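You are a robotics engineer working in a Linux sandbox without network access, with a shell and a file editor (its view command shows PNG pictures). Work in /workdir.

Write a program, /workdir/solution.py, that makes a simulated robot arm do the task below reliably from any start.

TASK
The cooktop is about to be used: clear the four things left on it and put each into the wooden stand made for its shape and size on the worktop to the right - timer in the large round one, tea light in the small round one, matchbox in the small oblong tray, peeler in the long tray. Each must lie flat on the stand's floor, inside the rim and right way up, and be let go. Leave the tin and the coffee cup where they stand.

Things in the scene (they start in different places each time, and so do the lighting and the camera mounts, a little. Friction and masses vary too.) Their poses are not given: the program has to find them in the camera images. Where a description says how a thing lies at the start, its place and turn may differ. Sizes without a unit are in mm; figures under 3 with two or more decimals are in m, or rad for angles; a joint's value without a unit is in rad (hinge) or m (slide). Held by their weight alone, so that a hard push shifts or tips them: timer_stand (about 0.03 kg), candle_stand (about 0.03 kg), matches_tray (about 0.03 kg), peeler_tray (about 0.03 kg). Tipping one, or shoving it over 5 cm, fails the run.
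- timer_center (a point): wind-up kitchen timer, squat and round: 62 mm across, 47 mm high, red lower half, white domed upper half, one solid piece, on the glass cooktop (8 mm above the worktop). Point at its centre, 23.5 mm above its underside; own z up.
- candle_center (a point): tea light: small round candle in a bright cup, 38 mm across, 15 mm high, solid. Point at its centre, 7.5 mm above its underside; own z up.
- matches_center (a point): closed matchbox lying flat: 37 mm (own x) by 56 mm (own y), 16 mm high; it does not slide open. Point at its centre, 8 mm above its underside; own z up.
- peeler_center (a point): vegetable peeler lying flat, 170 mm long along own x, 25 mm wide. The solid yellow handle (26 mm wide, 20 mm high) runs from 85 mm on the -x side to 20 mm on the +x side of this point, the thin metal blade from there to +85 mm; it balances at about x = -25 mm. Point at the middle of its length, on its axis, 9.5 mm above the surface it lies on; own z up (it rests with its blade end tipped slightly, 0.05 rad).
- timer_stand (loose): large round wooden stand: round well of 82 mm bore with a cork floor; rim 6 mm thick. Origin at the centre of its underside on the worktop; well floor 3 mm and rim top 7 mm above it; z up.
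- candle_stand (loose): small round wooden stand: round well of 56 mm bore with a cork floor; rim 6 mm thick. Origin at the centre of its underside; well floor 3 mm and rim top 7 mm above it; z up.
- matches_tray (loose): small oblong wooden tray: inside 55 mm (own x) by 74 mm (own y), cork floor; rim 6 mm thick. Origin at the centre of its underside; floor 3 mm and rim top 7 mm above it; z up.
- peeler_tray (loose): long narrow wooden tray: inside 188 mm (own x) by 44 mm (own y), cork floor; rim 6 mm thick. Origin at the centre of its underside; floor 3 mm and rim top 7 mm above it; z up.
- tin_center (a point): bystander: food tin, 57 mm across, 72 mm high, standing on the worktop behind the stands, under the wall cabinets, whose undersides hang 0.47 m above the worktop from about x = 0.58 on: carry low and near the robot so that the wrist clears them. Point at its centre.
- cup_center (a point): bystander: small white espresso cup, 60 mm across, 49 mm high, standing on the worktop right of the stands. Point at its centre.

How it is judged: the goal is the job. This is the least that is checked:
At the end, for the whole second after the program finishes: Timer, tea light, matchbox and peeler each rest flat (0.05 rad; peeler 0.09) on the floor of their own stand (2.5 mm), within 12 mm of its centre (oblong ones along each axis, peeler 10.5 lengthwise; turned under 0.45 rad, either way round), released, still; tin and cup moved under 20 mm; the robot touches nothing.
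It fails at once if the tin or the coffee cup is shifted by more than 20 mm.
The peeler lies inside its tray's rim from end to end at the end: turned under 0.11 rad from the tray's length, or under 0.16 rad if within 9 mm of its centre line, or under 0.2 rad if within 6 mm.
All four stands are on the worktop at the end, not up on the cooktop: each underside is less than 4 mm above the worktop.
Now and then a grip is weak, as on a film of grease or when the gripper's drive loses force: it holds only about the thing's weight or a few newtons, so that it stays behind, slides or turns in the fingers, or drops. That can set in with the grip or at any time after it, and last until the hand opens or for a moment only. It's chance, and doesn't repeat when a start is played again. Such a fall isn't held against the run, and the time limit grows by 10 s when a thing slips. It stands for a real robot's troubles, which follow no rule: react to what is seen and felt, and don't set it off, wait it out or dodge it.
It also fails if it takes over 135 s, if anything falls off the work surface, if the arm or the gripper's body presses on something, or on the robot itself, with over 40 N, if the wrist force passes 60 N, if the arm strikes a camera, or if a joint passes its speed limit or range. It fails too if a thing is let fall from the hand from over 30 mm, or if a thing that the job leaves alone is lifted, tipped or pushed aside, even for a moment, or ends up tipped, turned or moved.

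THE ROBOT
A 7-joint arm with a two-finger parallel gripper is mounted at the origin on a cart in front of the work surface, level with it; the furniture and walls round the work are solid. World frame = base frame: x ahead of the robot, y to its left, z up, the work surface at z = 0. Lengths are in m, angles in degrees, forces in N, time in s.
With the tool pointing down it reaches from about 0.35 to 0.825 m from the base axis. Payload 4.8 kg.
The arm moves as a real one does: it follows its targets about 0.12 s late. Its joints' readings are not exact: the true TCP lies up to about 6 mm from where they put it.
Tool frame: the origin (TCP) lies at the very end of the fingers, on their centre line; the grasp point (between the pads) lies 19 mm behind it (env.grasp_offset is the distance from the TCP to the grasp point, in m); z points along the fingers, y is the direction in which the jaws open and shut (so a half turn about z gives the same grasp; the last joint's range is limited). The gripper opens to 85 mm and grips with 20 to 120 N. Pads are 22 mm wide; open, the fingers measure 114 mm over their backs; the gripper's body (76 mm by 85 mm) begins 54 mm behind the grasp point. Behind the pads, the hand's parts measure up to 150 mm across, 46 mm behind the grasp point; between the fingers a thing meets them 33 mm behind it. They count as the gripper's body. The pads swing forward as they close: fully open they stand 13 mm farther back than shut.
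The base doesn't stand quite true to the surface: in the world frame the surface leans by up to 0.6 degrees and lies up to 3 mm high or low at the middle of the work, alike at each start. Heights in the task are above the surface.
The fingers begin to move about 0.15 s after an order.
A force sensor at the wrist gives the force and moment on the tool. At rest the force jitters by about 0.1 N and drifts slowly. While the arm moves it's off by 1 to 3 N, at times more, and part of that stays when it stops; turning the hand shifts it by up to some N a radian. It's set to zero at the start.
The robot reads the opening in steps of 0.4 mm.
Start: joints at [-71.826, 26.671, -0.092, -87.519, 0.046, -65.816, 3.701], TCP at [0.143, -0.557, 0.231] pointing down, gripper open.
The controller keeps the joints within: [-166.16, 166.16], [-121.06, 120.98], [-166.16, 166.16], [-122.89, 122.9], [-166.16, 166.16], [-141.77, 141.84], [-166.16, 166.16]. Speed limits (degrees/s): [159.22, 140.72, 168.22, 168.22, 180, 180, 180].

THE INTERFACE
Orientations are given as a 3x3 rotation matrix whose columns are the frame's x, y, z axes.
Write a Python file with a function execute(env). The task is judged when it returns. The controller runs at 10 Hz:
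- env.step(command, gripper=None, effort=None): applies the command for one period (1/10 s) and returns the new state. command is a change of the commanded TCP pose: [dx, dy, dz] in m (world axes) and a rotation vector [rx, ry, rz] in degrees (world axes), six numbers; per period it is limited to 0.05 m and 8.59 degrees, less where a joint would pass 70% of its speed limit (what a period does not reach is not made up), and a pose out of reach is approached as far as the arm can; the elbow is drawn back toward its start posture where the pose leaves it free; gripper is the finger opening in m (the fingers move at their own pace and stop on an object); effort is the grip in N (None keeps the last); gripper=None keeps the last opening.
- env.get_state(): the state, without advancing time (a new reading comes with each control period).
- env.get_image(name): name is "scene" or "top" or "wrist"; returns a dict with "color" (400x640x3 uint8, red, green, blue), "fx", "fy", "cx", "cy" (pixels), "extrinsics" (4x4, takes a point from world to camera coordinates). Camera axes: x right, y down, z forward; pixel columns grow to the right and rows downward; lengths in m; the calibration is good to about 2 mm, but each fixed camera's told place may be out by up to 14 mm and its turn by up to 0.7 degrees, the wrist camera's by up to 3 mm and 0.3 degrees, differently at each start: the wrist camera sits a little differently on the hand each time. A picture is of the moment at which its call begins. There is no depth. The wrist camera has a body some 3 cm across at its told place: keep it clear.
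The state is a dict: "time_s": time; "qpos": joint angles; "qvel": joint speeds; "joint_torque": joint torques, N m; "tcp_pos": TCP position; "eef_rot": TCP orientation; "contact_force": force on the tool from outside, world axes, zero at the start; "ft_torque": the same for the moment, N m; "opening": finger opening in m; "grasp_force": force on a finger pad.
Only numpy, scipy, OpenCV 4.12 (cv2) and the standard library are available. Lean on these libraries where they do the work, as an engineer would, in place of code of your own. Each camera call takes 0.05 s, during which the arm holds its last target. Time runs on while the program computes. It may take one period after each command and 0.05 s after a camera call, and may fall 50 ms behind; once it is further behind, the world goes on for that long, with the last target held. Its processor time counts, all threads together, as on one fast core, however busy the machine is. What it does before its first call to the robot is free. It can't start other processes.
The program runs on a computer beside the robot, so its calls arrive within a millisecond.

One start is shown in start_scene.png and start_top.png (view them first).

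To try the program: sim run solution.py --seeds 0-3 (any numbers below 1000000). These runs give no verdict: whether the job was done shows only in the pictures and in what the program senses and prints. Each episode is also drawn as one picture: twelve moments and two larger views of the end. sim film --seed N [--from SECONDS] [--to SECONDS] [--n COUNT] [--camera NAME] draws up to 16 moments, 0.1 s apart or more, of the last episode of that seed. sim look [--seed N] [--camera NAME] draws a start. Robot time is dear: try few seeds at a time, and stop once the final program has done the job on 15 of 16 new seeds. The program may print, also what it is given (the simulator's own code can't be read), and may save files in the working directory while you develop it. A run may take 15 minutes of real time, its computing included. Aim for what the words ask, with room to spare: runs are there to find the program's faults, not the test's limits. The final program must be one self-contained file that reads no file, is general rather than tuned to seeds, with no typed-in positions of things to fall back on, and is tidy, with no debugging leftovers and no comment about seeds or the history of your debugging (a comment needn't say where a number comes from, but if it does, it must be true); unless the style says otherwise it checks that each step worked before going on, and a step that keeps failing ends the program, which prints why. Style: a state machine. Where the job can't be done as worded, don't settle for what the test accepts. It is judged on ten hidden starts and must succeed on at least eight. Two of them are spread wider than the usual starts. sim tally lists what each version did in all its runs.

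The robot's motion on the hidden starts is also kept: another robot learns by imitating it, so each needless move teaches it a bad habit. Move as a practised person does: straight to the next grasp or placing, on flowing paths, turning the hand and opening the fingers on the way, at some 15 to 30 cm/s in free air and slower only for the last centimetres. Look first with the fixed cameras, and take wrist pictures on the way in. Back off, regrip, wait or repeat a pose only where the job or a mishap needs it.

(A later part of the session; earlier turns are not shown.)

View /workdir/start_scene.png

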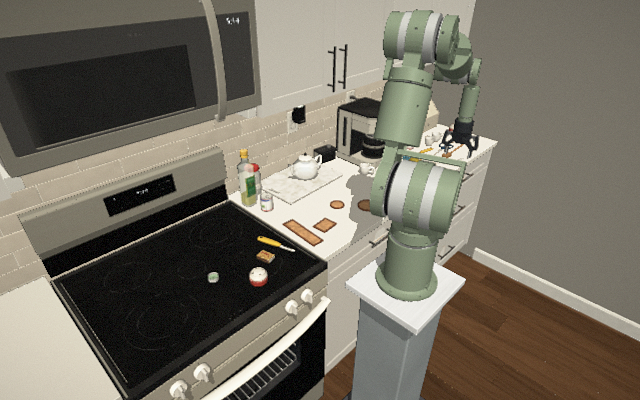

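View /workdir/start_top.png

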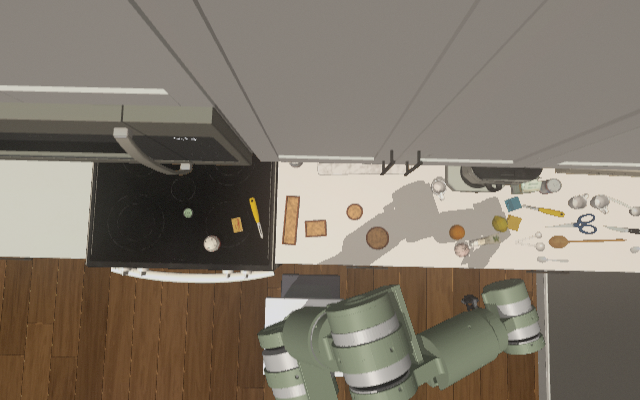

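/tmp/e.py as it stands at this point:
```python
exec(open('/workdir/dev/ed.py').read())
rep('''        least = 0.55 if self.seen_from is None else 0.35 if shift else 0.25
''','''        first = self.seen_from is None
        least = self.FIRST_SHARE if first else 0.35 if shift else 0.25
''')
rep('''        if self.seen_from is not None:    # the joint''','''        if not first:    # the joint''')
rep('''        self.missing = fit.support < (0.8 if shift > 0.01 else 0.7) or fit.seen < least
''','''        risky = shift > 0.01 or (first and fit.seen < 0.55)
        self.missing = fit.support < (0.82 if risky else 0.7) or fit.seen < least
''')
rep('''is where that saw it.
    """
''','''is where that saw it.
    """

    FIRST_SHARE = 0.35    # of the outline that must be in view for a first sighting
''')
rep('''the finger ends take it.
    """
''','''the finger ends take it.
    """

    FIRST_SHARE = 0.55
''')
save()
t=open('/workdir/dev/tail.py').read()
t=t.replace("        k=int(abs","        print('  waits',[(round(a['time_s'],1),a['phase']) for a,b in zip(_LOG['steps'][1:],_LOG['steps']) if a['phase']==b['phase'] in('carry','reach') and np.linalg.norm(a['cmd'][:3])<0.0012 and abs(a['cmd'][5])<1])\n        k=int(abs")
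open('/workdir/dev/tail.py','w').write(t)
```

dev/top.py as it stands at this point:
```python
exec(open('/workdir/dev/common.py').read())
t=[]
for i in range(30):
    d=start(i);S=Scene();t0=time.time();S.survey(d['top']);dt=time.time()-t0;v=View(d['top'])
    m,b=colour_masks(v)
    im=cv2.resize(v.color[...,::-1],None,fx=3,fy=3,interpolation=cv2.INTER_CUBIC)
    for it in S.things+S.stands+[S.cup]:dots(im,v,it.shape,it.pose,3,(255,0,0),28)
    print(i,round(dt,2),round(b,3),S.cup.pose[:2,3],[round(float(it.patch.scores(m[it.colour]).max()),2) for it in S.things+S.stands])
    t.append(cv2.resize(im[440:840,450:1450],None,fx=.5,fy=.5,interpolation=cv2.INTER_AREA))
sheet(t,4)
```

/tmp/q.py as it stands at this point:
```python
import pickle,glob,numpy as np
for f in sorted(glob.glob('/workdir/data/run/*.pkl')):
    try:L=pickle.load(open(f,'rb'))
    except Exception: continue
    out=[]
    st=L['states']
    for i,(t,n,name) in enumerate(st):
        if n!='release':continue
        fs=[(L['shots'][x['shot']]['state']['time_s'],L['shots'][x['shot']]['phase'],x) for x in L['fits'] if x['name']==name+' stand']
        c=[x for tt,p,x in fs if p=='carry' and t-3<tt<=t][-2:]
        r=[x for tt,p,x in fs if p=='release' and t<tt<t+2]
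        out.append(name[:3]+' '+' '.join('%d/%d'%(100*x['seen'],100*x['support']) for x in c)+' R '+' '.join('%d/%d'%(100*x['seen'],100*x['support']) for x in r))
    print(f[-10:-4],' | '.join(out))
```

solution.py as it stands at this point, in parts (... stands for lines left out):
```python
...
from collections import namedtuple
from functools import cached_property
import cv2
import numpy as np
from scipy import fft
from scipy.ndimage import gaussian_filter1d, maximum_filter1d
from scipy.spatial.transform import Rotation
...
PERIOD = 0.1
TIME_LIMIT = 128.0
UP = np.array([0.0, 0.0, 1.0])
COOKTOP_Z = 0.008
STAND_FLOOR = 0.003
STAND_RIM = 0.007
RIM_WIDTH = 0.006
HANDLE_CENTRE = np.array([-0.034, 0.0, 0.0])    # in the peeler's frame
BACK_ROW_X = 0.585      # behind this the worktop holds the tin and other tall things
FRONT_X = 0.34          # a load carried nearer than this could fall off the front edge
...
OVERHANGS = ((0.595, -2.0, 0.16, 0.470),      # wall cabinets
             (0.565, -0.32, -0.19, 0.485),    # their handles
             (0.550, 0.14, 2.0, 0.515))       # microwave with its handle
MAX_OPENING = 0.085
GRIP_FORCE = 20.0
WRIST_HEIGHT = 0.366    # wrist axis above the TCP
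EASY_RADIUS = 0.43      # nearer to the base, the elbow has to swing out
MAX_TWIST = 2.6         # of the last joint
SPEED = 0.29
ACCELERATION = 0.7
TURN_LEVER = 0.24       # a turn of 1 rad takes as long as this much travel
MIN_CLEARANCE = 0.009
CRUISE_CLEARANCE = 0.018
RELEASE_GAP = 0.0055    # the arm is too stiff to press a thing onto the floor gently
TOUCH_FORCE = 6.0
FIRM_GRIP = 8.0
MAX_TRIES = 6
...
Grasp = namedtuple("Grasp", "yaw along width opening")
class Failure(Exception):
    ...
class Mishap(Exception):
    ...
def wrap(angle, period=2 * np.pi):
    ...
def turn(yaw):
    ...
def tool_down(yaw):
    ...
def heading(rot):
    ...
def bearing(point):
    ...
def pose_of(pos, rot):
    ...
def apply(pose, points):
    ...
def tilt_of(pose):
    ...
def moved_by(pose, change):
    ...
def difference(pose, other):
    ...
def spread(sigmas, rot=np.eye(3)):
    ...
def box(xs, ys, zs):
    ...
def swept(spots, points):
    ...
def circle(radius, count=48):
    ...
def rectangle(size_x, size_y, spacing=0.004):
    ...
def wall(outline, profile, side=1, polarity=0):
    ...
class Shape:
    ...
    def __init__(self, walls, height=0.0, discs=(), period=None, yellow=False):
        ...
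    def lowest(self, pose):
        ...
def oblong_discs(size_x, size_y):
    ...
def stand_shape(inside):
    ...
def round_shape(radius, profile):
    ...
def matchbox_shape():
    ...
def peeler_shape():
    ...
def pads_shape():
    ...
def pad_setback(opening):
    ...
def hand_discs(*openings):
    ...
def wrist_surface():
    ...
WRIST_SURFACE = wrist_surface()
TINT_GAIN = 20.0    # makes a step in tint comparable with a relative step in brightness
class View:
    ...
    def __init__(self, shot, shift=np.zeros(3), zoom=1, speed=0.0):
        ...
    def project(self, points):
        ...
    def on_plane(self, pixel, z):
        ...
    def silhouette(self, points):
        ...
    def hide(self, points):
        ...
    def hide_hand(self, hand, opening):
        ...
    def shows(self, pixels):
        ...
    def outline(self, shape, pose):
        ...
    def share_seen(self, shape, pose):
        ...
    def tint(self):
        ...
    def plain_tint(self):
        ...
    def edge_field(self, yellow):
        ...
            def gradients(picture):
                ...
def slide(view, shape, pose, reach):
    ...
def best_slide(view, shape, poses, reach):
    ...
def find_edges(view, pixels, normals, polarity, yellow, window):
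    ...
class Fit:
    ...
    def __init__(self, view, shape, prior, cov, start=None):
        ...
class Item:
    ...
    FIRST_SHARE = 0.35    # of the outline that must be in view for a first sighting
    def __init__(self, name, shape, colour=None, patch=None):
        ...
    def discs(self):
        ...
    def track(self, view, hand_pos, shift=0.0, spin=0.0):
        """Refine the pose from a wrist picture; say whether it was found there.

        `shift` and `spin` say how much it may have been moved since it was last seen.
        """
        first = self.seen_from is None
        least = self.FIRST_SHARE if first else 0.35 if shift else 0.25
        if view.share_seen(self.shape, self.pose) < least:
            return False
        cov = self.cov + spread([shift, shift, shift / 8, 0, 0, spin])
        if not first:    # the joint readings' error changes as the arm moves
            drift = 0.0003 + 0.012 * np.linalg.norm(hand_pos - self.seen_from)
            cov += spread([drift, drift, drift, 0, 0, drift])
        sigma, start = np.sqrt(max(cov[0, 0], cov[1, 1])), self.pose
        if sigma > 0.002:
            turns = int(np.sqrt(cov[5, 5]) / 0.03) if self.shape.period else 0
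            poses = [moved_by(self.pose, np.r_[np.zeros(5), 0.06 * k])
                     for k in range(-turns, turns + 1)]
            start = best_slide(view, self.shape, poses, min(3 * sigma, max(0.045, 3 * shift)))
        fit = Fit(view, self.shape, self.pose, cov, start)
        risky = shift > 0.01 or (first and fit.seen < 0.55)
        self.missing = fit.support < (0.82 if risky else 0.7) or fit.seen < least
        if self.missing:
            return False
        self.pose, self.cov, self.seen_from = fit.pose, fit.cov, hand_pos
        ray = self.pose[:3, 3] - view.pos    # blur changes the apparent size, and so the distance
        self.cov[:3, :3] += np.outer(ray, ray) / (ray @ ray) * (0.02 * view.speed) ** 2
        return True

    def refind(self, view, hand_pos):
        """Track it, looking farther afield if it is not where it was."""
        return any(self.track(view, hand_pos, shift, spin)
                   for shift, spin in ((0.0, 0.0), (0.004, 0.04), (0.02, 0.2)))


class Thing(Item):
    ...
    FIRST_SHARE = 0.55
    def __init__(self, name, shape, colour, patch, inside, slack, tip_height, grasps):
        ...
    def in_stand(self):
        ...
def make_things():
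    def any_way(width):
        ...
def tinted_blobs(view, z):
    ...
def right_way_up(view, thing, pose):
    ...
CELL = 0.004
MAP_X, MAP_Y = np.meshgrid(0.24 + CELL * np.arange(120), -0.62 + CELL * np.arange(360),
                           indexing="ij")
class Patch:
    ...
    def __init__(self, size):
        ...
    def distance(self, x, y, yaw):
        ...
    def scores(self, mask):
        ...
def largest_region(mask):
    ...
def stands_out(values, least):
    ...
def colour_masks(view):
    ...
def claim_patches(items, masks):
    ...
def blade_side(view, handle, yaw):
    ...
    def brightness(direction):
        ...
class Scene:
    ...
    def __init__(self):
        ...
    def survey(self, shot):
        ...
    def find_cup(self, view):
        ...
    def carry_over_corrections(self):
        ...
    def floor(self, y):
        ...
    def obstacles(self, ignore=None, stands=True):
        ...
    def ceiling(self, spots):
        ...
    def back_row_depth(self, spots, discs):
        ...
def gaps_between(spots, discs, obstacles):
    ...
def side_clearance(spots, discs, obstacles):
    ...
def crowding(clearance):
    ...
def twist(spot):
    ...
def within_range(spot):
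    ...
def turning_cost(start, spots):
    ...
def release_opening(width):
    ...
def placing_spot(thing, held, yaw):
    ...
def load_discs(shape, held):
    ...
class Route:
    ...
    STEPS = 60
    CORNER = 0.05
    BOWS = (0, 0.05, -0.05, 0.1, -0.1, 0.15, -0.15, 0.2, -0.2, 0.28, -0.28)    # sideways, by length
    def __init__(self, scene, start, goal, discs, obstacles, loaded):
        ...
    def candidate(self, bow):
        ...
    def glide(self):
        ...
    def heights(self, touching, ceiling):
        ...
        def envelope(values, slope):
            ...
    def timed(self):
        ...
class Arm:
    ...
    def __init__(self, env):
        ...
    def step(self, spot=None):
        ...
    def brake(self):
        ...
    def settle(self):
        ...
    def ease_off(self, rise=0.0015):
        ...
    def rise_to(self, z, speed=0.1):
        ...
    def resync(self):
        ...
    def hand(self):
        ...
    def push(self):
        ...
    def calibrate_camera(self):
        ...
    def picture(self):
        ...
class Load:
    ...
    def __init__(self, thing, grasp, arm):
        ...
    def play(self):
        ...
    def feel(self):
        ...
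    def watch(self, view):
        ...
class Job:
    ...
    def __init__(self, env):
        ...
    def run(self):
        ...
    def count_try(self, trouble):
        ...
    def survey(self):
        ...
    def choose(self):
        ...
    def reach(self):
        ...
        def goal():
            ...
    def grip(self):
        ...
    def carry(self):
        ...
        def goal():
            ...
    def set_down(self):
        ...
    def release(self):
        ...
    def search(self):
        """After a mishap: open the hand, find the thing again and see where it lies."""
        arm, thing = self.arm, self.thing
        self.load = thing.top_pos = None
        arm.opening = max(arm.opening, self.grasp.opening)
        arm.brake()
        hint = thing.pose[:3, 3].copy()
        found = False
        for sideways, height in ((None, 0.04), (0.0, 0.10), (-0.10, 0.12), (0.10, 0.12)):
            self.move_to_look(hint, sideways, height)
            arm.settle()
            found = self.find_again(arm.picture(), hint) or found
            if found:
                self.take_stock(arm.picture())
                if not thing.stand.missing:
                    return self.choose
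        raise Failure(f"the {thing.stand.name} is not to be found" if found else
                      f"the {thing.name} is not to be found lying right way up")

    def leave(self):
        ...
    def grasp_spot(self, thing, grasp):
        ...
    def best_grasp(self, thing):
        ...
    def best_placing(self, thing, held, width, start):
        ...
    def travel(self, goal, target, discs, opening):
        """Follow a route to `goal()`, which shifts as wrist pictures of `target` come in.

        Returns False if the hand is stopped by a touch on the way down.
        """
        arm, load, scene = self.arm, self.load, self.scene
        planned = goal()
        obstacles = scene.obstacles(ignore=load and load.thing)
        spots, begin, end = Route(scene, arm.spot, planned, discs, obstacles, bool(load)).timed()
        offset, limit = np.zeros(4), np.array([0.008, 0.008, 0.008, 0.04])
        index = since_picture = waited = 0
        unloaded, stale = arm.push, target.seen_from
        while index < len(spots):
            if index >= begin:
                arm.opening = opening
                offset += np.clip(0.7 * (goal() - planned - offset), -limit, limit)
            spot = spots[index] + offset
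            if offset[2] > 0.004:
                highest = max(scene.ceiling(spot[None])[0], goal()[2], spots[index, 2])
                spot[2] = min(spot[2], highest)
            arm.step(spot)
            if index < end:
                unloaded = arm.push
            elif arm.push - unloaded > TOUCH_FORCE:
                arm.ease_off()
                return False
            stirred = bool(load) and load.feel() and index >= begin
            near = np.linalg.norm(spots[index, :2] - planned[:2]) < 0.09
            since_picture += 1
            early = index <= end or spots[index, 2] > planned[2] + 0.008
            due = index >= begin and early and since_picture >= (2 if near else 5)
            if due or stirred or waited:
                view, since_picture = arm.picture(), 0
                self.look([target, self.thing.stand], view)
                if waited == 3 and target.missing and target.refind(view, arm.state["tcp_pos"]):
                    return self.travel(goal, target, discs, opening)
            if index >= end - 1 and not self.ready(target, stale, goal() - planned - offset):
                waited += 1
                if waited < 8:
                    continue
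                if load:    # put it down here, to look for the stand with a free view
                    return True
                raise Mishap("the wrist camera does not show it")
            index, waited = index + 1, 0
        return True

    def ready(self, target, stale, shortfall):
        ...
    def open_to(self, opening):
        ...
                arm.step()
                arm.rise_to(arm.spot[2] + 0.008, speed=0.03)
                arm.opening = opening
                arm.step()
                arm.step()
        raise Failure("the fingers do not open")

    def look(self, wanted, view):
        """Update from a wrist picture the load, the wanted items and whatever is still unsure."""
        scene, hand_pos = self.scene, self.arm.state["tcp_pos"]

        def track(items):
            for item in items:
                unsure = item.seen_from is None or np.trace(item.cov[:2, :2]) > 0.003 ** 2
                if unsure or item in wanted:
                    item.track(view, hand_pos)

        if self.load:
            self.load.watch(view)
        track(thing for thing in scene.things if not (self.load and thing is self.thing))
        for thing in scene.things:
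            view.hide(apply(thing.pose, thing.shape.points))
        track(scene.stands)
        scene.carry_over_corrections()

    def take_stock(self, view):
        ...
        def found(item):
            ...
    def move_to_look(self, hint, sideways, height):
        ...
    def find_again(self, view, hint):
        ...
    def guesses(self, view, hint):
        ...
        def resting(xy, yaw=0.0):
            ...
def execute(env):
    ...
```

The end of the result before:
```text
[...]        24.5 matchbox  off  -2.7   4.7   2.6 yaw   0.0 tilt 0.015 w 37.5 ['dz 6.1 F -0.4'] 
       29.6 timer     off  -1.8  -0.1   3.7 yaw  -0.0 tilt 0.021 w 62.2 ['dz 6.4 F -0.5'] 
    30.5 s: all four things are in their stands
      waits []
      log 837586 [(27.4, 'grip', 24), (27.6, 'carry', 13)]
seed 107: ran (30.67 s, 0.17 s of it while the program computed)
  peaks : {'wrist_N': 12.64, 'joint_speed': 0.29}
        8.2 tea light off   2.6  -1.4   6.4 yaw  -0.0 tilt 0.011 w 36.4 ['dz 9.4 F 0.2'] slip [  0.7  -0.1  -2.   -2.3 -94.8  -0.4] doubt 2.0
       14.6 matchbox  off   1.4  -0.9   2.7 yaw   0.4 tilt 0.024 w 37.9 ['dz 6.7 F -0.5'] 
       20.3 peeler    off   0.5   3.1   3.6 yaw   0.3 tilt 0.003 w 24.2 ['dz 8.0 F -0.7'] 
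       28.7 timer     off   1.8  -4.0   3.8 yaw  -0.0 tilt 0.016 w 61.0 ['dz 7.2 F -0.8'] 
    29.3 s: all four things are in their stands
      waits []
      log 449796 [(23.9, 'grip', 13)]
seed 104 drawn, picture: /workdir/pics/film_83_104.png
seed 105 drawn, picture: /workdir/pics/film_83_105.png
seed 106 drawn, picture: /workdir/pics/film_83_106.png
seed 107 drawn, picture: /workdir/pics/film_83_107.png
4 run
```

```bash
cd /workdir && python3 dev/show.py 73057 0 21 f | grep matchbox | cut -c1-150 | head -70;  python3 dev/show.py 73057 11.5 21 i; python3 - <<'EOF'
import pickle,cv2,numpy as np
L=pickle.load(open('/workdir/data/run/73057.pkl','rb'))
im=cv2.imdecode(L['shots'][0]['color'],1)[...,::-1]
cv2.imwrite('/workdir/pics/b.png',cv2.resize(im,None,fx=2.5,fy=2.5,interpolation=cv2.INTER_CUBIC))
EOF
```

View /workdir/pics/a.png

View /workdir/pics/b.png

```text
        0.00 fit matchbox stand   [ 400.1 -367.8   -9.6] d [-15.9 -27.8  -9.6   0.3   0.4 -14.3] seen 1.00 sup 1.00 sig [1.2 1.4 2. ]
        9.70 fit matchbox stand   [ 396.9 -369.8   -8. ] d [-3.2 -1.9  1.6 -0.3  0.2  1. ] seen 0.25 sup 0.56 sig [3.4 1.1 4.3]
        10.25 fit matchbox stand   [ 394.5 -365.3  -10.3] d [-5.6  2.5 -0.7 -0.   0.2  0.2] seen 0.24 sup 0.55 sig [3.5 2.2 4.4]
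        12.45 fit matchbox         [497.1 401.7 -11.1] d [ -5.2  11.3 -12.4  -0.7  -0.3  64.3] seen 0.85 sup 0.75 sig [0.4 0.8 1.3]
        12.70 fit matchbox         [500.9 391.2   1.9] d [  3.8 -10.5  13.    0.5   1.3  -0.7] seen 0.77 sup 0.64 sig [0.6 0.6 2.1]
        12.95 fit matchbox         [497.5 394.8  -2.1] d [ 0.4 -6.8  9.  -0.7  0.1  0.1] seen 1.00 sup 0.33 sig [0.8 0.3 1.2]
        13.10 fit matchbox         [498.  394.1  -0.4] d [ 0.9 -7.6 10.7 -0.3 -0.3 -1.5] seen 1.00 sup 0.44 sig [0.4 0.2 0.7]
        13.25 fit matchbox         [498.  394.3  -0.4] d [ 0.9 -7.4 10.7 -0.8  0.5  0.6] seen 1.00 sup 0.36 sig [0.5 0.2 0.8]
        13.40 fit matchbox         [498.2 393.8  -0.3] d [ 1.1 -7.8 10.8 -0.5 -0.6 -3.4] seen 1.00 sup 0.44 sig [0.4 0.2 0.7]
        13.55 fit matchbox         [498.6 394.2   0.3] d [ 1.5 -7.5 11.4 -0.4  0.6  1. ] seen 1.00 sup 0.39 sig [0.5 0.3 0.8]
        13.70 fit matchbox         [496.8 396.6  -3.2] d [-0.4 -5.1  7.9 -0.2  0.2  0.8] seen 1.00 sup 0.23 sig [1.2 0.5 1.8]
        13.85 fit matchbox         [496.9 396.9  -3. ] d [-0.2 -4.8  8.  -0.2 -0.2 -1.1] seen 1.00 sup 0.25 sig [1.3 0.4 1.9]
        14.70 fit matchbox         [501.9 386.4   6.1] d [  0.8  -0.    2.2 -64.9   4.6  -2.5] seen 1.00 sup 0.92 sig [0.4 0.2 0.7]
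        14.70 fit matchbox         [501.9 386.4   6.1] d [  0.8  -0.    2.3 -65.8  -0.3  -1.6] seen 1.00 sup 0.92 sig [0.4 0.2 0.7]
        15.80 fit matchbox         [502.7 386.3   6.7] d [  0.5  -0.1   2.9 -51.   41.4  -3. ] seen 1.00 sup 1.00 sig [0.3 0.2 0.9]
        15.80 fit matchbox         [502.7 386.3   6.7] d [  0.5  -0.1   2.9 -51.1  41.5  -2.9] seen 1.00 sup 1.00 sig [0.3 0.2 0.9]
        17.20 fit matchbox         [500.7 391.2   2. ] d [ -0.6   2.2  -1.8 148.8  48.1   8.7] seen 1.00 sup 0.97 sig [0.4 0.4 1.2]
        17.20 fit matchbox         [500.6 391.3   1.9] d [ -0.6   2.2  -1.9 148.6  49.2   8.1] seen 1.00 sup 0.99 sig [0.4 0.4 1.2]
        18.90 fit matchbox         [504.9 387.7  11.4] d [  1.7   3.9   7.5 -43.7   5.2  -4.9] seen 1.00 sup 1.00 sig [0.3 0.6 1.1]
        18.90 fit matchbox         [504.9 387.7  11.4] d [  1.7   3.9   7.5 -44.1   3.6  -4. ] seen 1.00 sup 1.00 sig [0.3 0.6 1.1]
```

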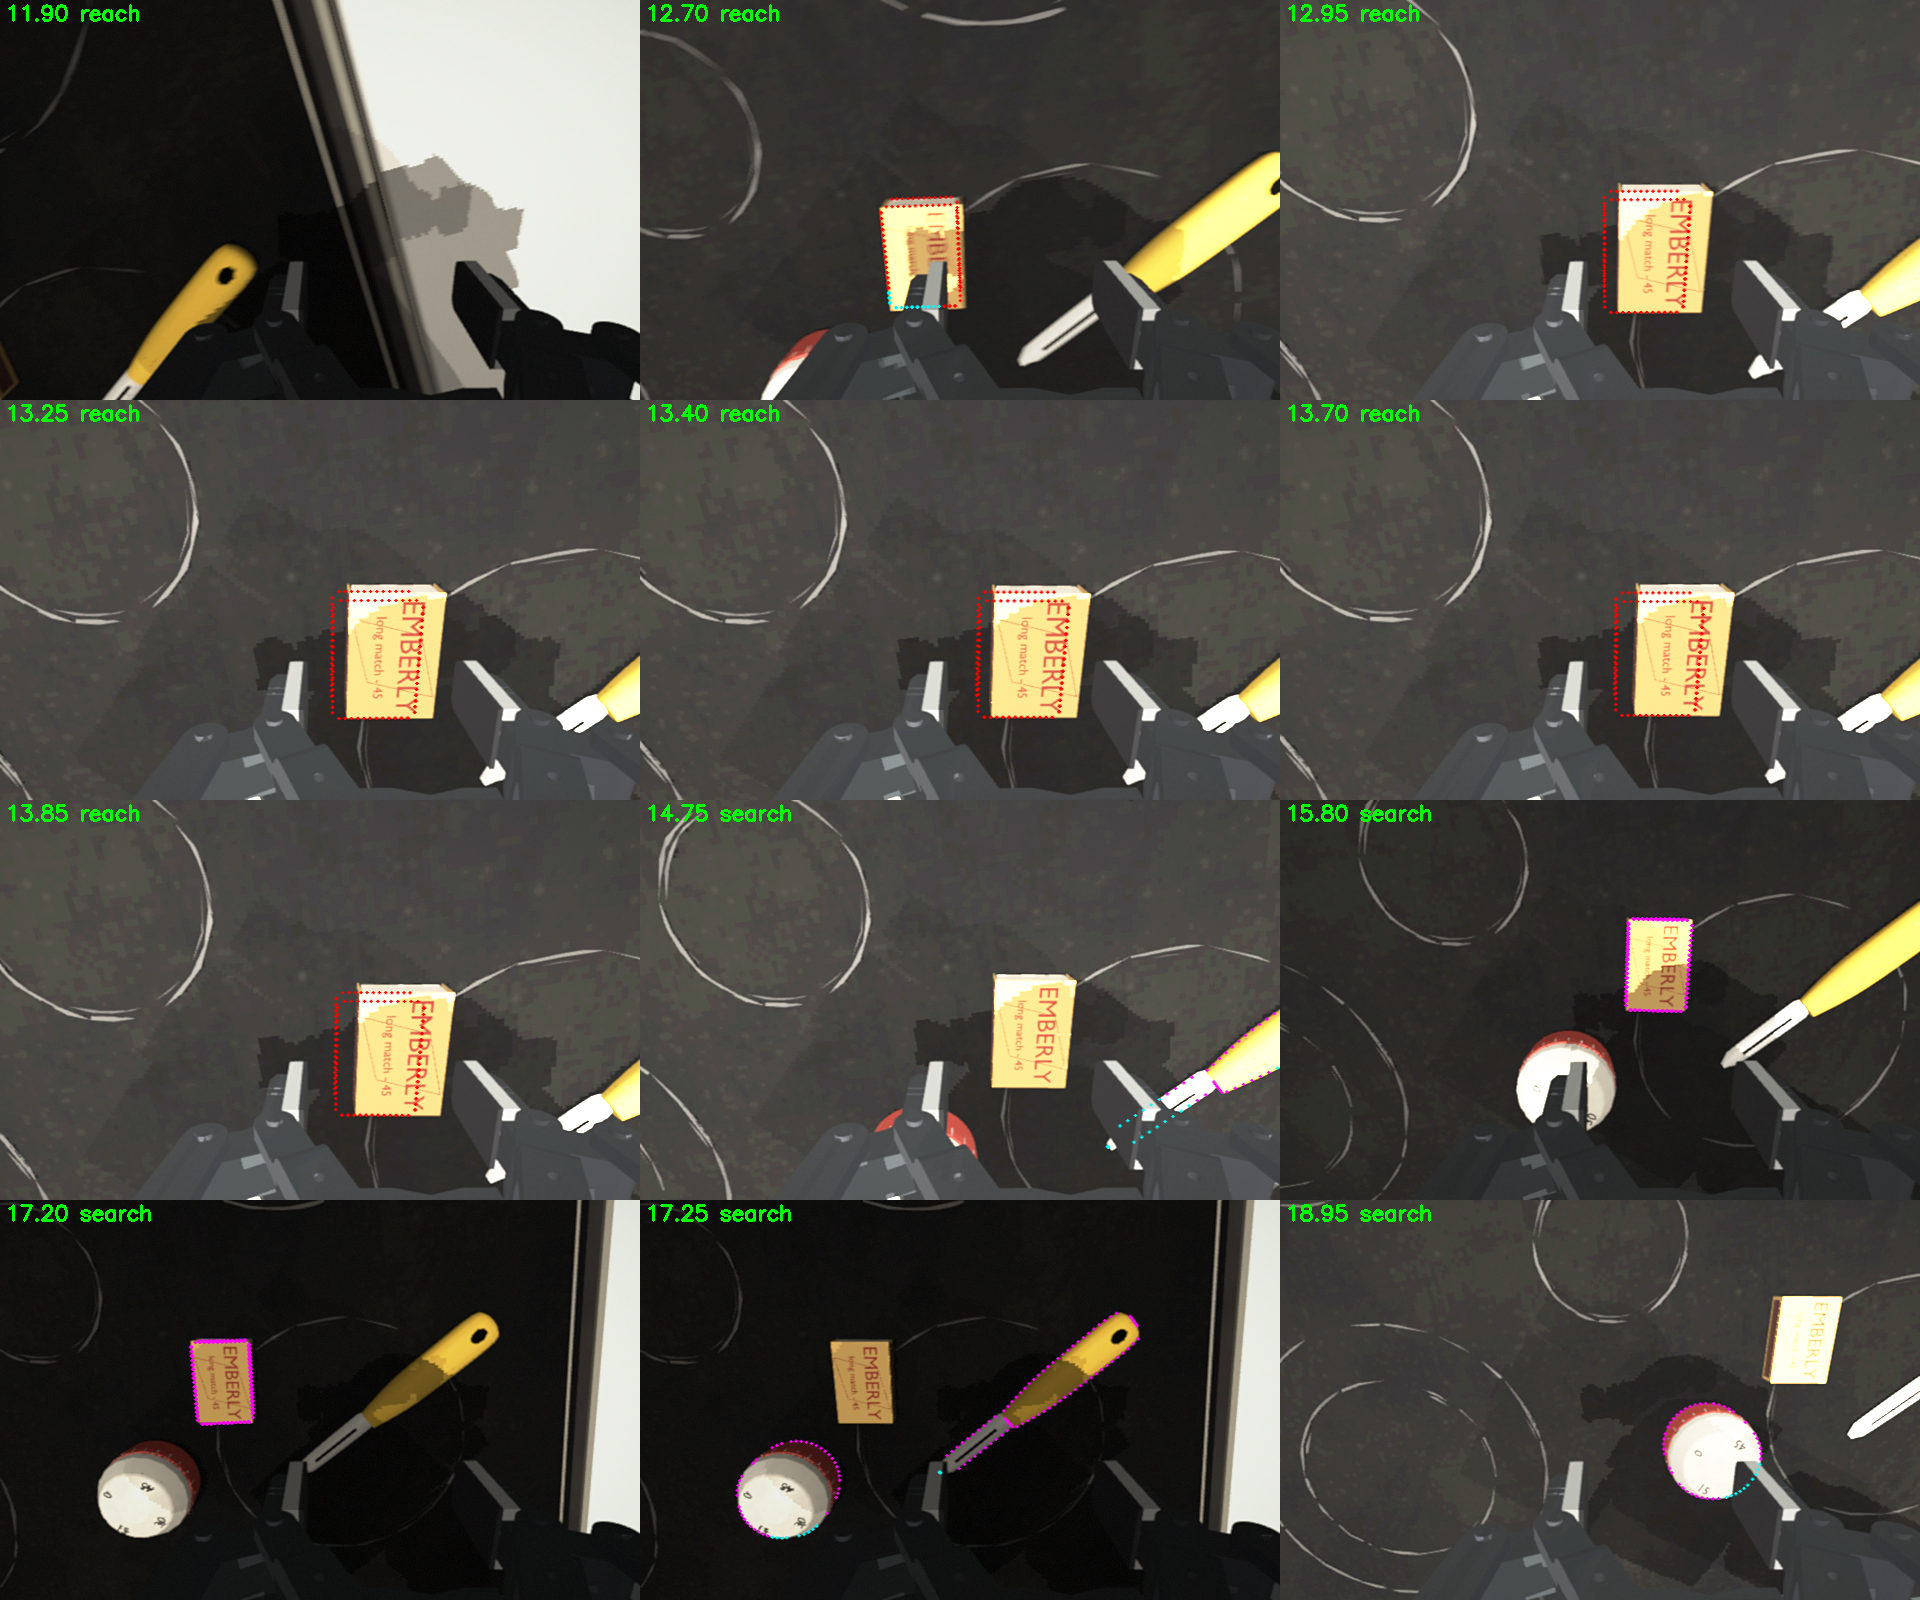

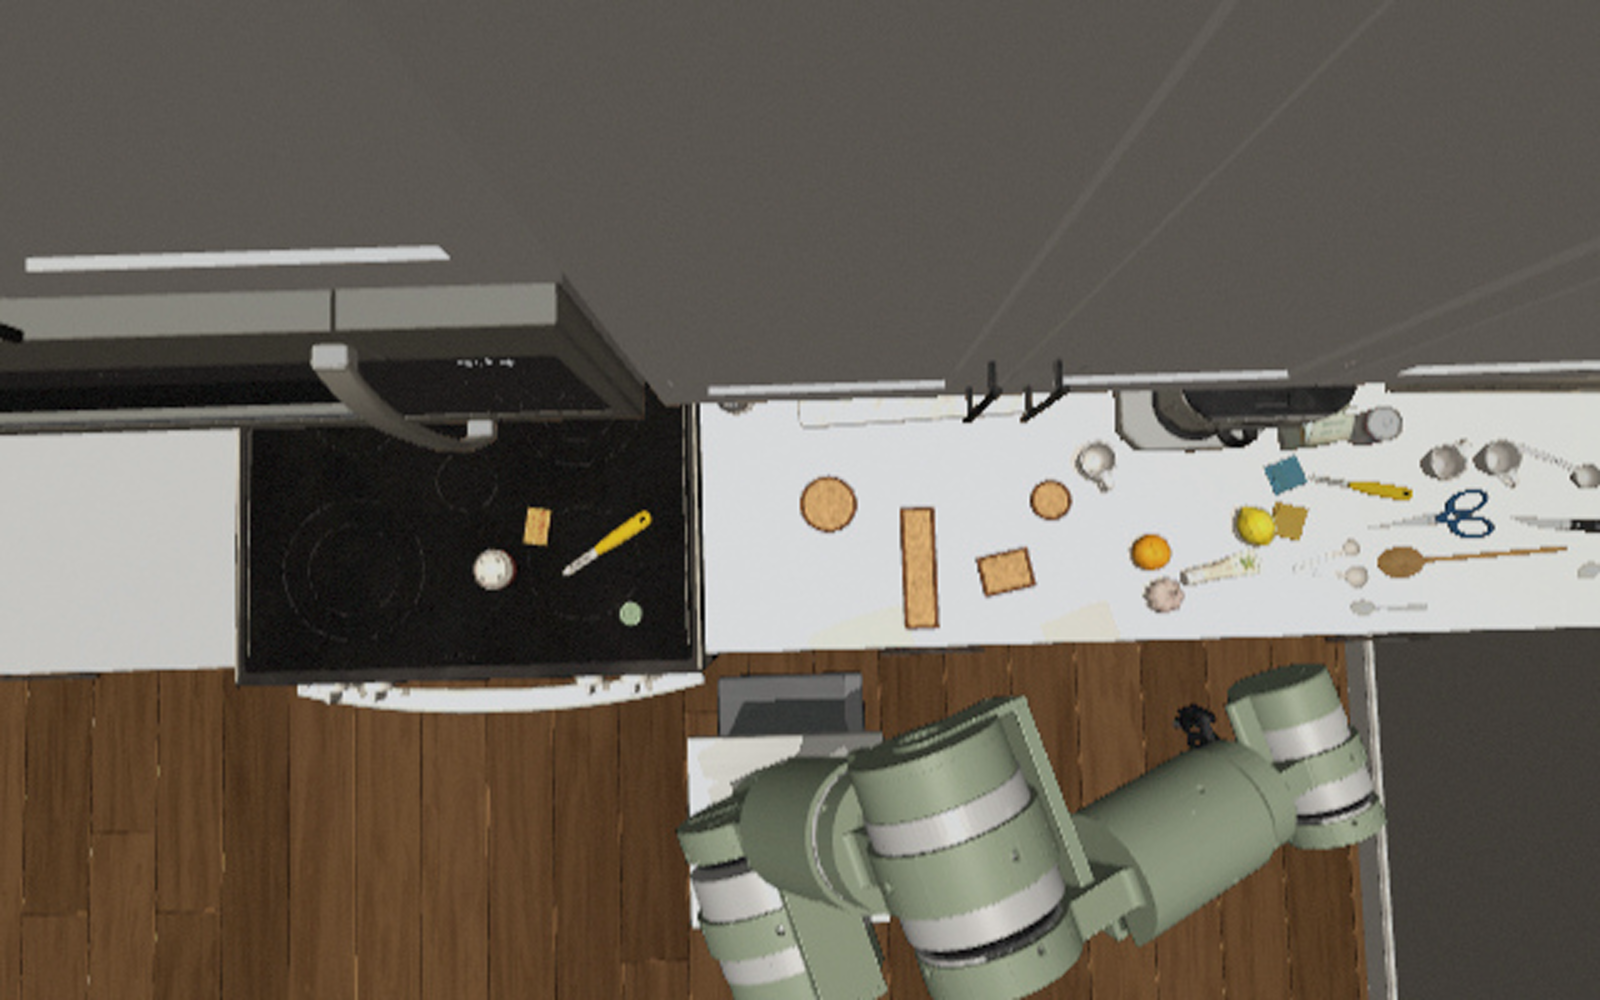

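```bash
cd /workdir && cat > /tmp/e.py <<'EOF'
exec(open('/workdir/dev/ed.py').read())
rep("spread([shift, shift, shift / 8, 0, 0, spin])","spread([shift, shift, shift / 3, 0, 0, spin])")
rep('''        self.pose, self.cov, self.seen_from = fit.pose, fit.cov, hand_pos
        ray''','''        self.pose, self.seen_from = fit.pose, hand_pos
        self.cov = fit.cov + np.interp(fit.support, (0.75, 0.92), (1, 0)) * cov    # may be a misfit
        ray''')
between('''                view, since_picture = arm.picture(), 0''','''            if index >= end - 1 and''','''                lost = target.missing and waited >= 2
                self.look([target, self.thing.stand], arm.picture(), target if lost else None)
                if lost and np.linalg.norm((goal() - planned - offset)[:2]) > 0.02:
                    return self.travel(goal, target, discs, opening)
                since_picture = 0
''')
rep('''    def look(self, wanted, view):''','''    def look(self, wanted, view, lost=None):''')
rep('''                if unsure or item in wanted:
''','''                if item is lost:
                    item.refind(view, hand_pos)
                elif unsure or item in wanted:
''')
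rep('''            if found:
                self.take_stock(arm.picture())
                if not thing.stand.missing:
''','''            if found:
                thing.stand.missing = False
                self.take_stock(arm.picture())
                if not thing.stand.missing:
''')
save()
EOF
python3 /tmp/e.py; cat > /tmp/r.py <<'EOF'
exec(open('/workdir/dev/common.py').read())
L=pickle.load(open('/workdir/data/run/73057.pkl','rb'))
fs=[f for f in L['fits'] if f['name']=='matchbox']
for mode in (0,1):
  it=make_things()[1];it.pose=fs[0]['prior'];it.cov=spread([0.008,0.008,0.005,0.006,0.006,0.05])
  for n,f in enumerate(fs[:6]):
    c=dict(L['shots'][f['shot']]);c['color']=cv2.imdecode(c['color'],1);st=c['state']
    v=View(c,speed=[.28,.15,.05,0,0,0][n]);v.pos=f['cam'];v.hide_hand(pose_of(st['tcp_pos'],st['eef_rot']),st['opening'])
    if mode and n==0: it.pose=f['pose'];it.cov=spread(f['sig']);it.seen_from=st['tcp_pos'];continue
    ok=(it.refind if mode and n>2 else it.track)(v,st['tcp_pos']);print(mode,round(st['time_s'],2),ok,(it.pose[:3,3]*1000).round(1),(np.sqrt(np.diag(it.cov))*1000).round(1))
EOF
python3 /tmp/r.py
```

```text
0 12.45 True [497.  401.8 -11.3] [ 8.2  8.4  7.   8.5  8.3 50.8]
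0 12.7 True [494.2 398.5 -25.2] [ 7.1  7.2  7.  11.  10.6 44. ]
0 12.95 False [494.2 398.5 -25.2] [ 7.1  7.2  7.  11.  10.6 44. ]
0 13.1 False [494.2 398.5 -25.2] [ 7.1  7.2  7.  11.  10.6 44. ]
0 13.25 False [494.2 398.5 -25.2] [ 7.1  7.2  7.  11.  10.6 44. ]
0 13.4 False [494.2 398.5 -25.2] [ 7.1  7.2  7.  11.  10.6 44. ]
1 12.7 False [497.1 401.7 -11.1] [0.4 0.8 1.3 6.  5.8 8.8]
1 12.95 False [497.1 401.7 -11.1] [0.4 0.8 1.3 6.  5.8 8.8]
1 13.1 False [497.1 401.7 -11.1] [0.4 0.8 1.3 6.  5.8 8.8]
1 13.25 False [497.1 401.7 -11.1] [0.4 0.8 1.3 6.  5.8 8.8]
1 13.4 False [497.1 401.7 -11.1] [0.4 0.8 1.3 6.  5.8 8.8]
```

```bash
cd /workdir && cat > /tmp/r2.py <<'EOF'
exec(open('/workdir/dev/common.py').read())
L=pickle.load(open('/workdir/data/run/73057.pkl','rb'))
fs=[f for f in L['fits'] if f['name']=='matchbox'];sh=matchbox_shape();t=[]
for n in (0,1,3):
    f=fs[n];c=dict(L['shots'][f['shot']]);c['color']=cv2.imdecode(c['color'],1);st=c['state']
    v=View(c);v.pos=f['cam'];v.hide_hand(pose_of(st['tcp_pos'],st['eef_rot']),st['opening'])
    for z in (-0.011,0.0013,0.007):
        p=fs[0]['prior'].copy();p[2,3]=z
        sc,s0=max((slide(v,sh,moved_by(p,np.r_[0,0,0,0,0,a]),0.03) for a in(-.06,0,.06)),key=lambda r:r[0])
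        ft=Fit(v,sh,p,spread([0.008,0.008,0.005,0.006,0.006,0.05]),s0)
        print(n,z,round(sc,2),(s0[:3,3]*1e3).round(1),(ft.pose[:3,3]*1e3).round(1),round(ft.support,2));t.append(draw(v,sh,ft.pose,3,500))
    im=np.uint8(np.clip(v.plain_tint*2500+60,0,255));v.color=np.dstack([im]*3);t.append(draw(v,sh,ft.pose,3,500))
sheet(t,4)
EOF
python3 /tmp/r2.py
```

View /workdir/pics/a.png

```text
0 -0.011 0.51 [496.9 402.2 -11. ] [496.8 402.3 -12.2] 0.73
0 0.0013 0.49 [500.7 394.5   1.3] [497.1 401.8 -11.3] 0.74
0 0.007 0.48 [502.1 389.3   7. ] [503.1 386.3  13. ] 1.0
1 -0.011 0.37 [497.2 389.1 -11. ] [496.9 389.1 -11. ] 0.63
1 0.0013 0.47 [500.8 388.5   1.3] [503.7 388.   13.1] 0.95
1 0.007 0.51 [501.8 387.3   7. ] [503.7 387.9  13.3] 0.95
3 -0.011 0.47 [489.6 382.9 -11. ] [496.6 385.8  -0.6] 0.71
3 0.0013 0.66 [497.8 386.3   1.3] [502.2 387.6   7.2] 0.84
3 0.007 0.77 [501.8 387.    7. ] [502.3 387.6   7.3] 0.86
```

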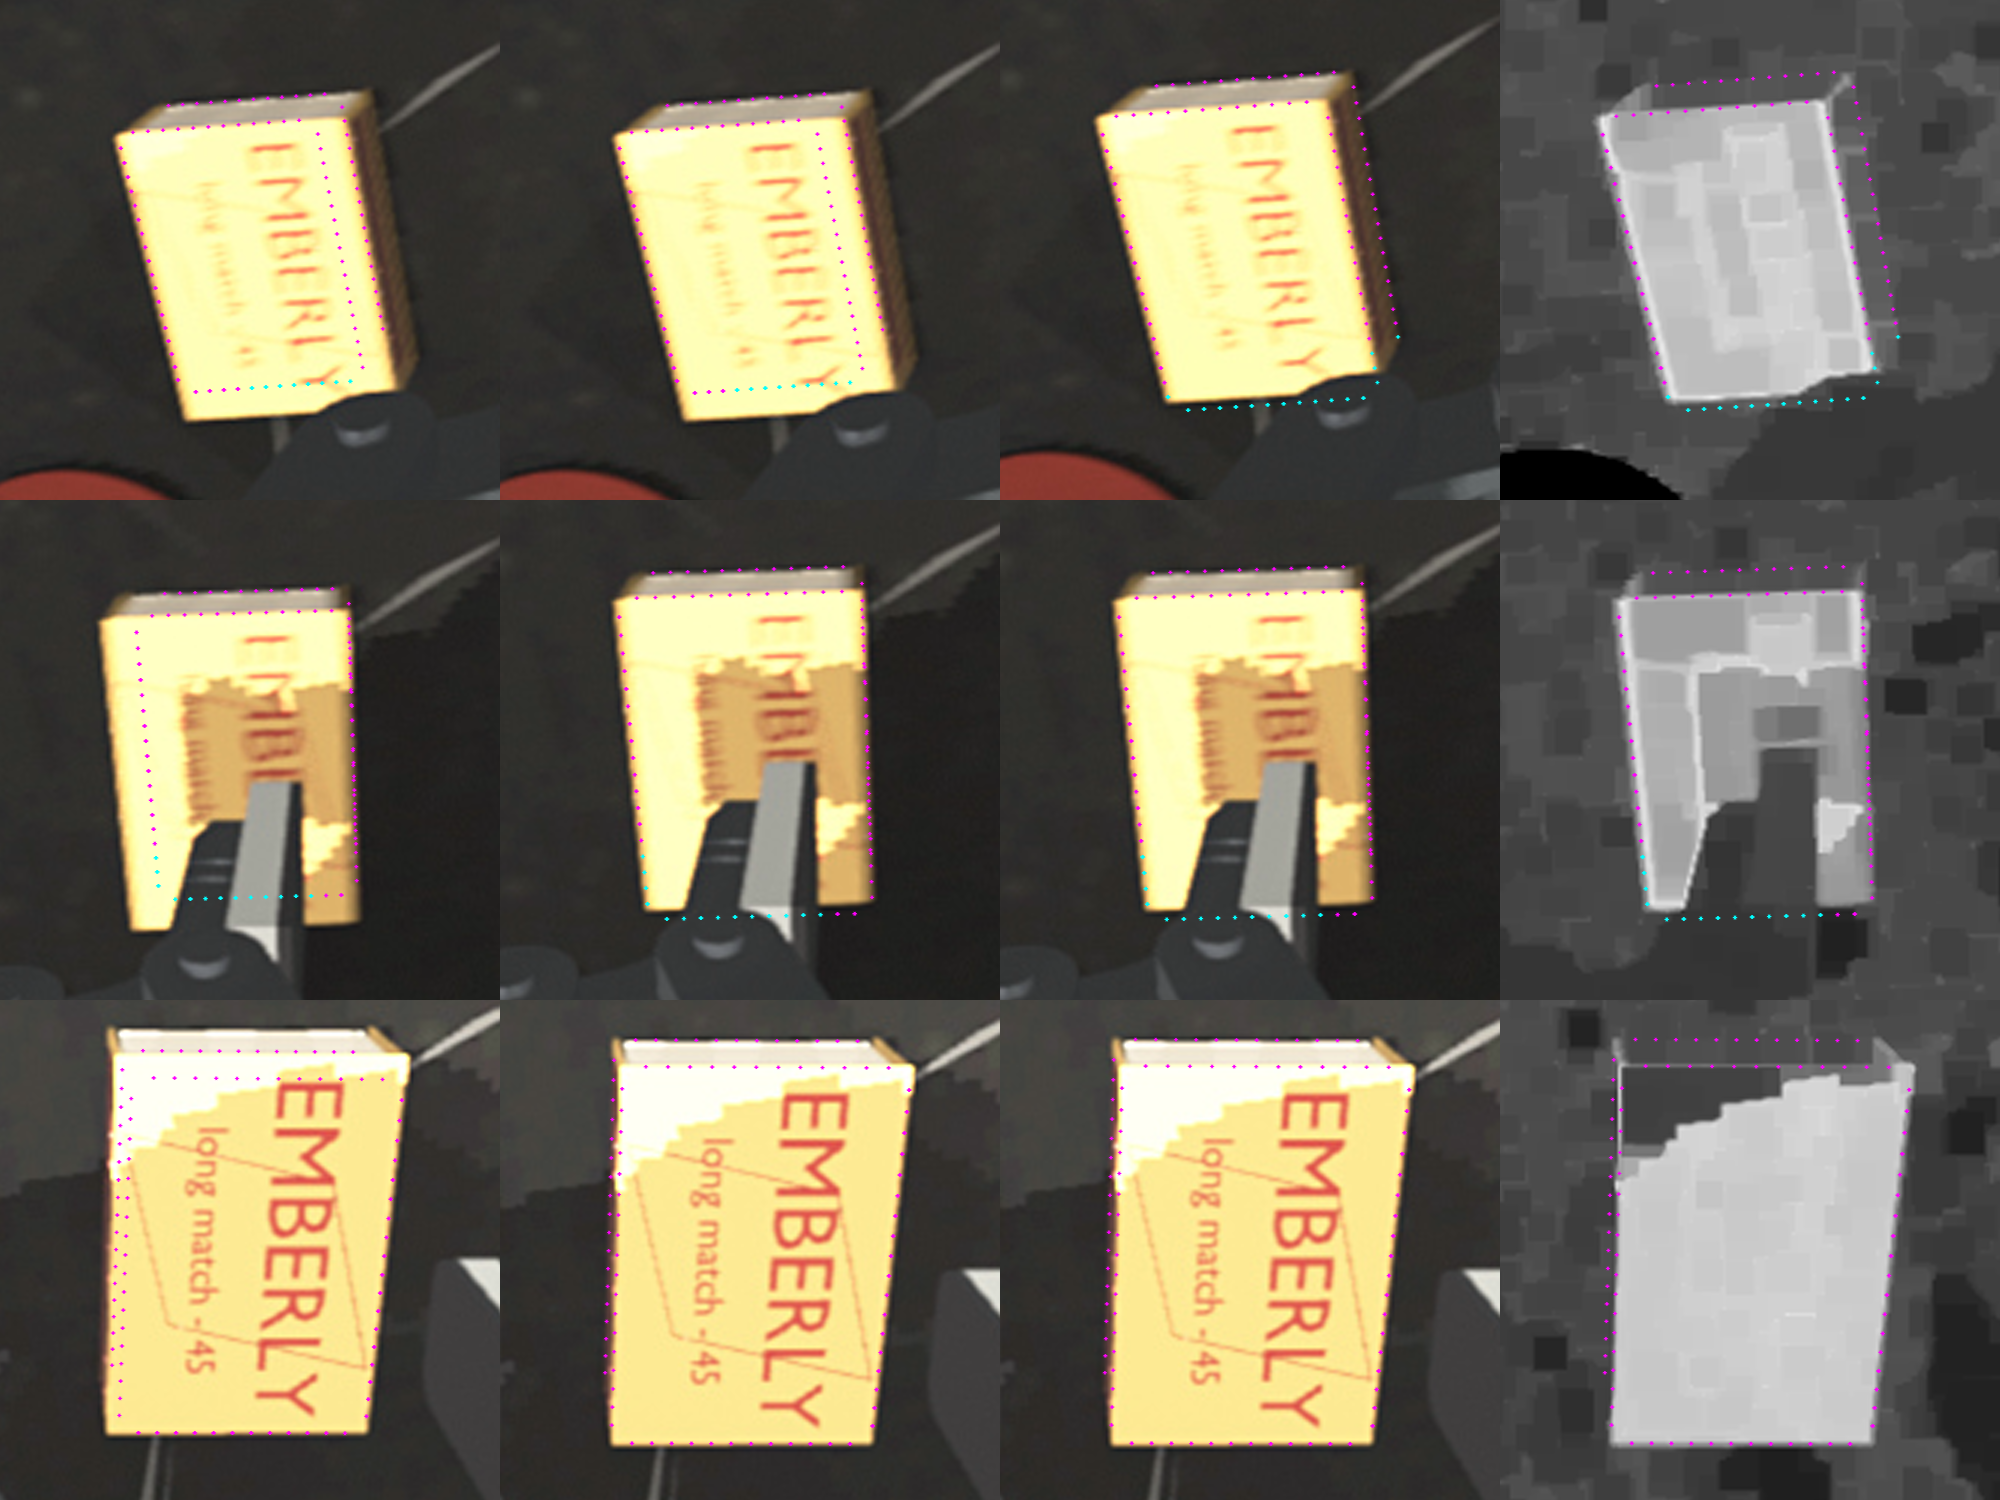

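```bash
cd /workdir && cat > /tmp/e.py <<'EOF'
exec(open('/workdir/dev/ed.py').read())
between('''        sigma, start = np.sqrt(max(cov[0, 0]''','''        self.missing = fit.support''','''        fit = self.fit_near(view, cov, 0.0)
        sigma_z = np.sqrt(cov[2, 2])
        for rise in (1.7 * sigma_z, -1.7 * sigma_z):    # at a wrong height, wrong edges may match
            if fit.support < 0.88 and sigma_z > 0.003:
                fit = max(fit, self.fit_near(view, cov, rise), key=lambda f: f.support)
        risky = shift > 0.01 or (first and (fit.seen < 0.55 or view.speed > 0.05))
''')
rep('''    def refind(self''','''    def fit_near(self, view, cov, rise):
        """Fit from the best start within the reach of `cov`, `rise` above the known pose."""
        start = moved_by(self.pose, np.r_[rise * UP, 0, 0, 0])
        sigma = np.sqrt(max(cov[0, 0], cov[1, 1]))
        if sigma > 0.002:
            turns = int(np.sqrt(cov[5, 5]) / 0.03) if self.shape.period else 0
            poses = [moved_by(start, np.r_[np.zeros(5), 0.06 * k])
                     for k in range(-turns, turns + 1)]
            start = best_slide(view, self.shape, poses, 3 * sigma)
        return Fit(view, self.shape, self.pose, cov, start)

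    def refind(self''')
rep("spread([shift, shift, shift / 3, 0, 0, spin])","spread([shift, shift, shift / 2.5, 0, 0, spin])")
save()
EOF
python3 /tmp/e.py; python3 /tmp/r.py; cat > dev/replay_reach.py <<'EOF'
exec(open('/workdir/dev/common.py').read())
rng=np.random.default_rng(0);res=[];tm=[]
for fn in sorted(glob.glob('/workdir/data/run/*.pkl')):
    try:L=pickle.load(open(fn,'rb'))
    except Exception:continue
    S=L['steps'];T=np.array([s['time_s'] for s in S]);seen=set()
    for i,(t0,ph,name) in enumerate(L['states'][:-1]):
        if ph not in('reach','carry') or (ph,name) in seen:continue
        seen.add((ph,name));t1=L['states'][i+1][0]
        if L['states'][i+1][1]=='search':continue
        nm=name+(' stand' if ph=='carry' else '')
        ks=[k for k,c in enumerate(L['shots']) if c['phase']==ph and t0<c['state']['time_s']<=t1]
        fs=[f for f in L['fits'] if f['name']==nm and f['shot'] in ks and f['support']>.7]
        if not fs:continue
        truth=fs[-1]['pose'];vs=[]
        for k in ks:
            c=dict(L['shots'][k]);st=c['state'];cams=[f for f in L['fits'] if f['shot']==k]
            if not cams:continue
            if c['color'].ndim<3:c['color']=cv2.imdecode(c['color'],1)
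            j=np.argmin(abs(T-st['time_s']));v=View(c,speed=np.linalg.norm(S[j]['tcp_pos']-S[j-1]['tcp_pos'])*10);v.pos=cams[0]['cam']
            v.hide_hand(pose_of(st['tcp_pos'],st['eef_rot']),st['opening'])
            if ph=='carry':
                h=[f for f in cams if f['name']==name]
                if h:v.hide(apply(h[0]['pose'],[x for x in make_things() if x.name==name][0].shape.points)) if 0 else v.hide(apply(h[0]['pose'],(SH:=globals().setdefault('_S',{x.name:x.shape for x in make_things()}))[name].points))
            vs.append((v,st['tcp_pos']))
        for dz in(-.009,0,.007):
            it=Item(nm,{y.name:y.shape for x in globals().setdefault('_T',make_things()) for y in(x,x.stand)}[nm]);it.FIRST_SHARE=.55 if ph=='reach' else .35
            it.pose=pose_of(truth[:3,3]+np.r_[rng.normal(0,.006,2),dz],turn(heading(truth)+rng.normal(0,.03)));it.cov=spread([0.008,0.008,0.005,0.006,0.006,0.05])
            for v,p in vs:
                a=time.process_time();it.track(v,p);tm.append(time.process_time()-a)
            d=(it.pose[:3,3]-truth[:3,3])*1e3;res.append(d)
            if it.seen_from is None or abs(d).max()>2.2:print(fn[-10:-4],nm,dz,d.round(1),'unseen' if it.seen_from is None else '',it.missing)
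res=np.array(res);print(len(res),res.mean(0),res.std(0),np.percentile(tm,[50,90,99,100]))
EOF
python3 dev/replay_reach.py
```

```text
0 12.45 True [503.  386.4  12.7] [1.9 2.5 4.8 5.7 5.8 7.6]
0 12.7 True [503.6 388.   13.2] [1.2 0.5 2.9 5.4 5.5 5.2]
0 12.95 True [501.9 387.8   6.5] [1.  0.6 2.  6.  6.  4.8]
0 13.1 True [502.3 387.6   7.3] [0.9 0.6 1.8 7.6 7.5 5.5]
0 13.25 True [502.2 387.6   7.1] [ 1.   0.7  1.8 10.2 10.1  6.7]
0 13.4 True [502.1 387.5   7. ] [ 1.1  0.8  1.9 13.5 13.2  8. ]
1 12.7 False [497.1 401.7 -11.1] [0.4 0.8 1.3 6.  5.8 8.8]
1 12.95 False [497.1 401.7 -11.1] [0.4 0.8 1.3 6.  5.8 8.8]
1 13.1 False [497.1 401.7 -11.1] [0.4 0.8 1.3 6.  5.8 8.8]
1 13.25 False [497.1 401.7 -11.1] [0.4 0.8 1.3 6.  5.8 8.8]
1 13.4 False [497.1 401.7 -11.1] [0.4 0.8 1.3 6.  5.8 8.8]
209113 timer stand -0.009 [-13.5   2.3  -9. ] unseen True
309891 peeler -0.009 [-0.2  0.   2.4]  False
309891 peeler 0 [-0.2  0.   2.4]  False
309891 peeler 0.007 [-0.2  0.   2.5]  False
315283 peeler stand -0.009 [-15.1  -1.9  -9. ] unseen True
315283 peeler stand 0 [2.9 0.9 0. ] unseen True
315283 peeler stand 0.007 [-0.7  1.8  7. ] unseen True
315283 matchbox -0.009 [-2.2  7.5 -9. ] unseen True
315283 matchbox 0 [ 4.5 -6.   9.5]  False
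315283 matchbox 0.007 [ 4.6 -6.   9.8]  False
318576 peeler -0.009 [-0.6 -0.3  2.9]  False
318576 peeler 0 [-0.6 -0.3  2.9]  False
318576 peeler 0.007 [-0.6 -0.3  2.9]  False
370149 matchbox stand 0 [-7.3 -6.8  0. ] unseen False
370149 peeler stand 0.007 [13.1 -0.2  0.3]  False
388025 peeler stand -0.009 [-18.2  -1.1  -0. ]  False
449796 peeler 0.007 [-13.    8.3   7. ] unseen False
452352 peeler -0.009 [-0.4  0.2  2.8]  False
452352 peeler 0 [-0.1  0.1  3.9]  False
452352 peeler 0.007 [-0.   0.1  4.1]  False
453596 peeler -0.009 [ 0.5 -1.   2.4]  False
453596 peeler 0 [ 0.4 -1.   2.5]  False
453596 peeler 0.007 [ 0.4 -1.   2.5]  False
498989 peeler -0.009 [-0.1 -0.5  4.3]  False
498989 peeler 0 [-0.2 -0.5  4.4]  False
498989 peeler 0.007 [-0.2 -0.5  4.5]  False
498989 peeler stand -0.009 [ 4.  12.7 -9. ] unseen True
498989 peeler stand 0.007 [6.8 1.5 0.7]  False
545655 matchbox stand 0.007 [-7.4 -6.9  7. ] unseen False
640206 peeler stand -0.009 [13. -6. -9.] unseen True
640206 peeler stand 0.007 [-10.7  -4.8   7. ] unseen True
641130 peeler -0.009 [-0.   0.1  2.5]  False
641130 peeler 0 [-0.   0.1  2.6]  False
641130 peeler 0.007 [0.  0.1 2.8]  False
/68200 peeler stand 0.007 [14.9 -0.6  7. ] unseen True
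725986 peeler 0.007 [ 1.2 -2.3  3. ]  False
737868 peeler -0.009 [0.1 0.4 5.8]  False
737868 peeler 0 [0.1 0.4 5.8]  False
737868 peeler 0.007 [0.1 0.4 5.8]  False
737868 peeler stand 0.007 [6.  1.2 0. ]  False
837586 peeler stand 0.007 [21.  -2.4 -0.6]  True
917124 peeler 0 [ 8.1 -5.5  0. ] unseen False
917124 peeler 0.007 [11.8 -2.6  7. ] unseen False
917124 peeler stand -0.009 [ 2.2 -1.8 -9. ] unseen True
768 [ 0.0149 -0.0369  0.1819] [1.8153 0.8916 1.3526] [0.0058 0.0318 0.0871 0.1342]
```

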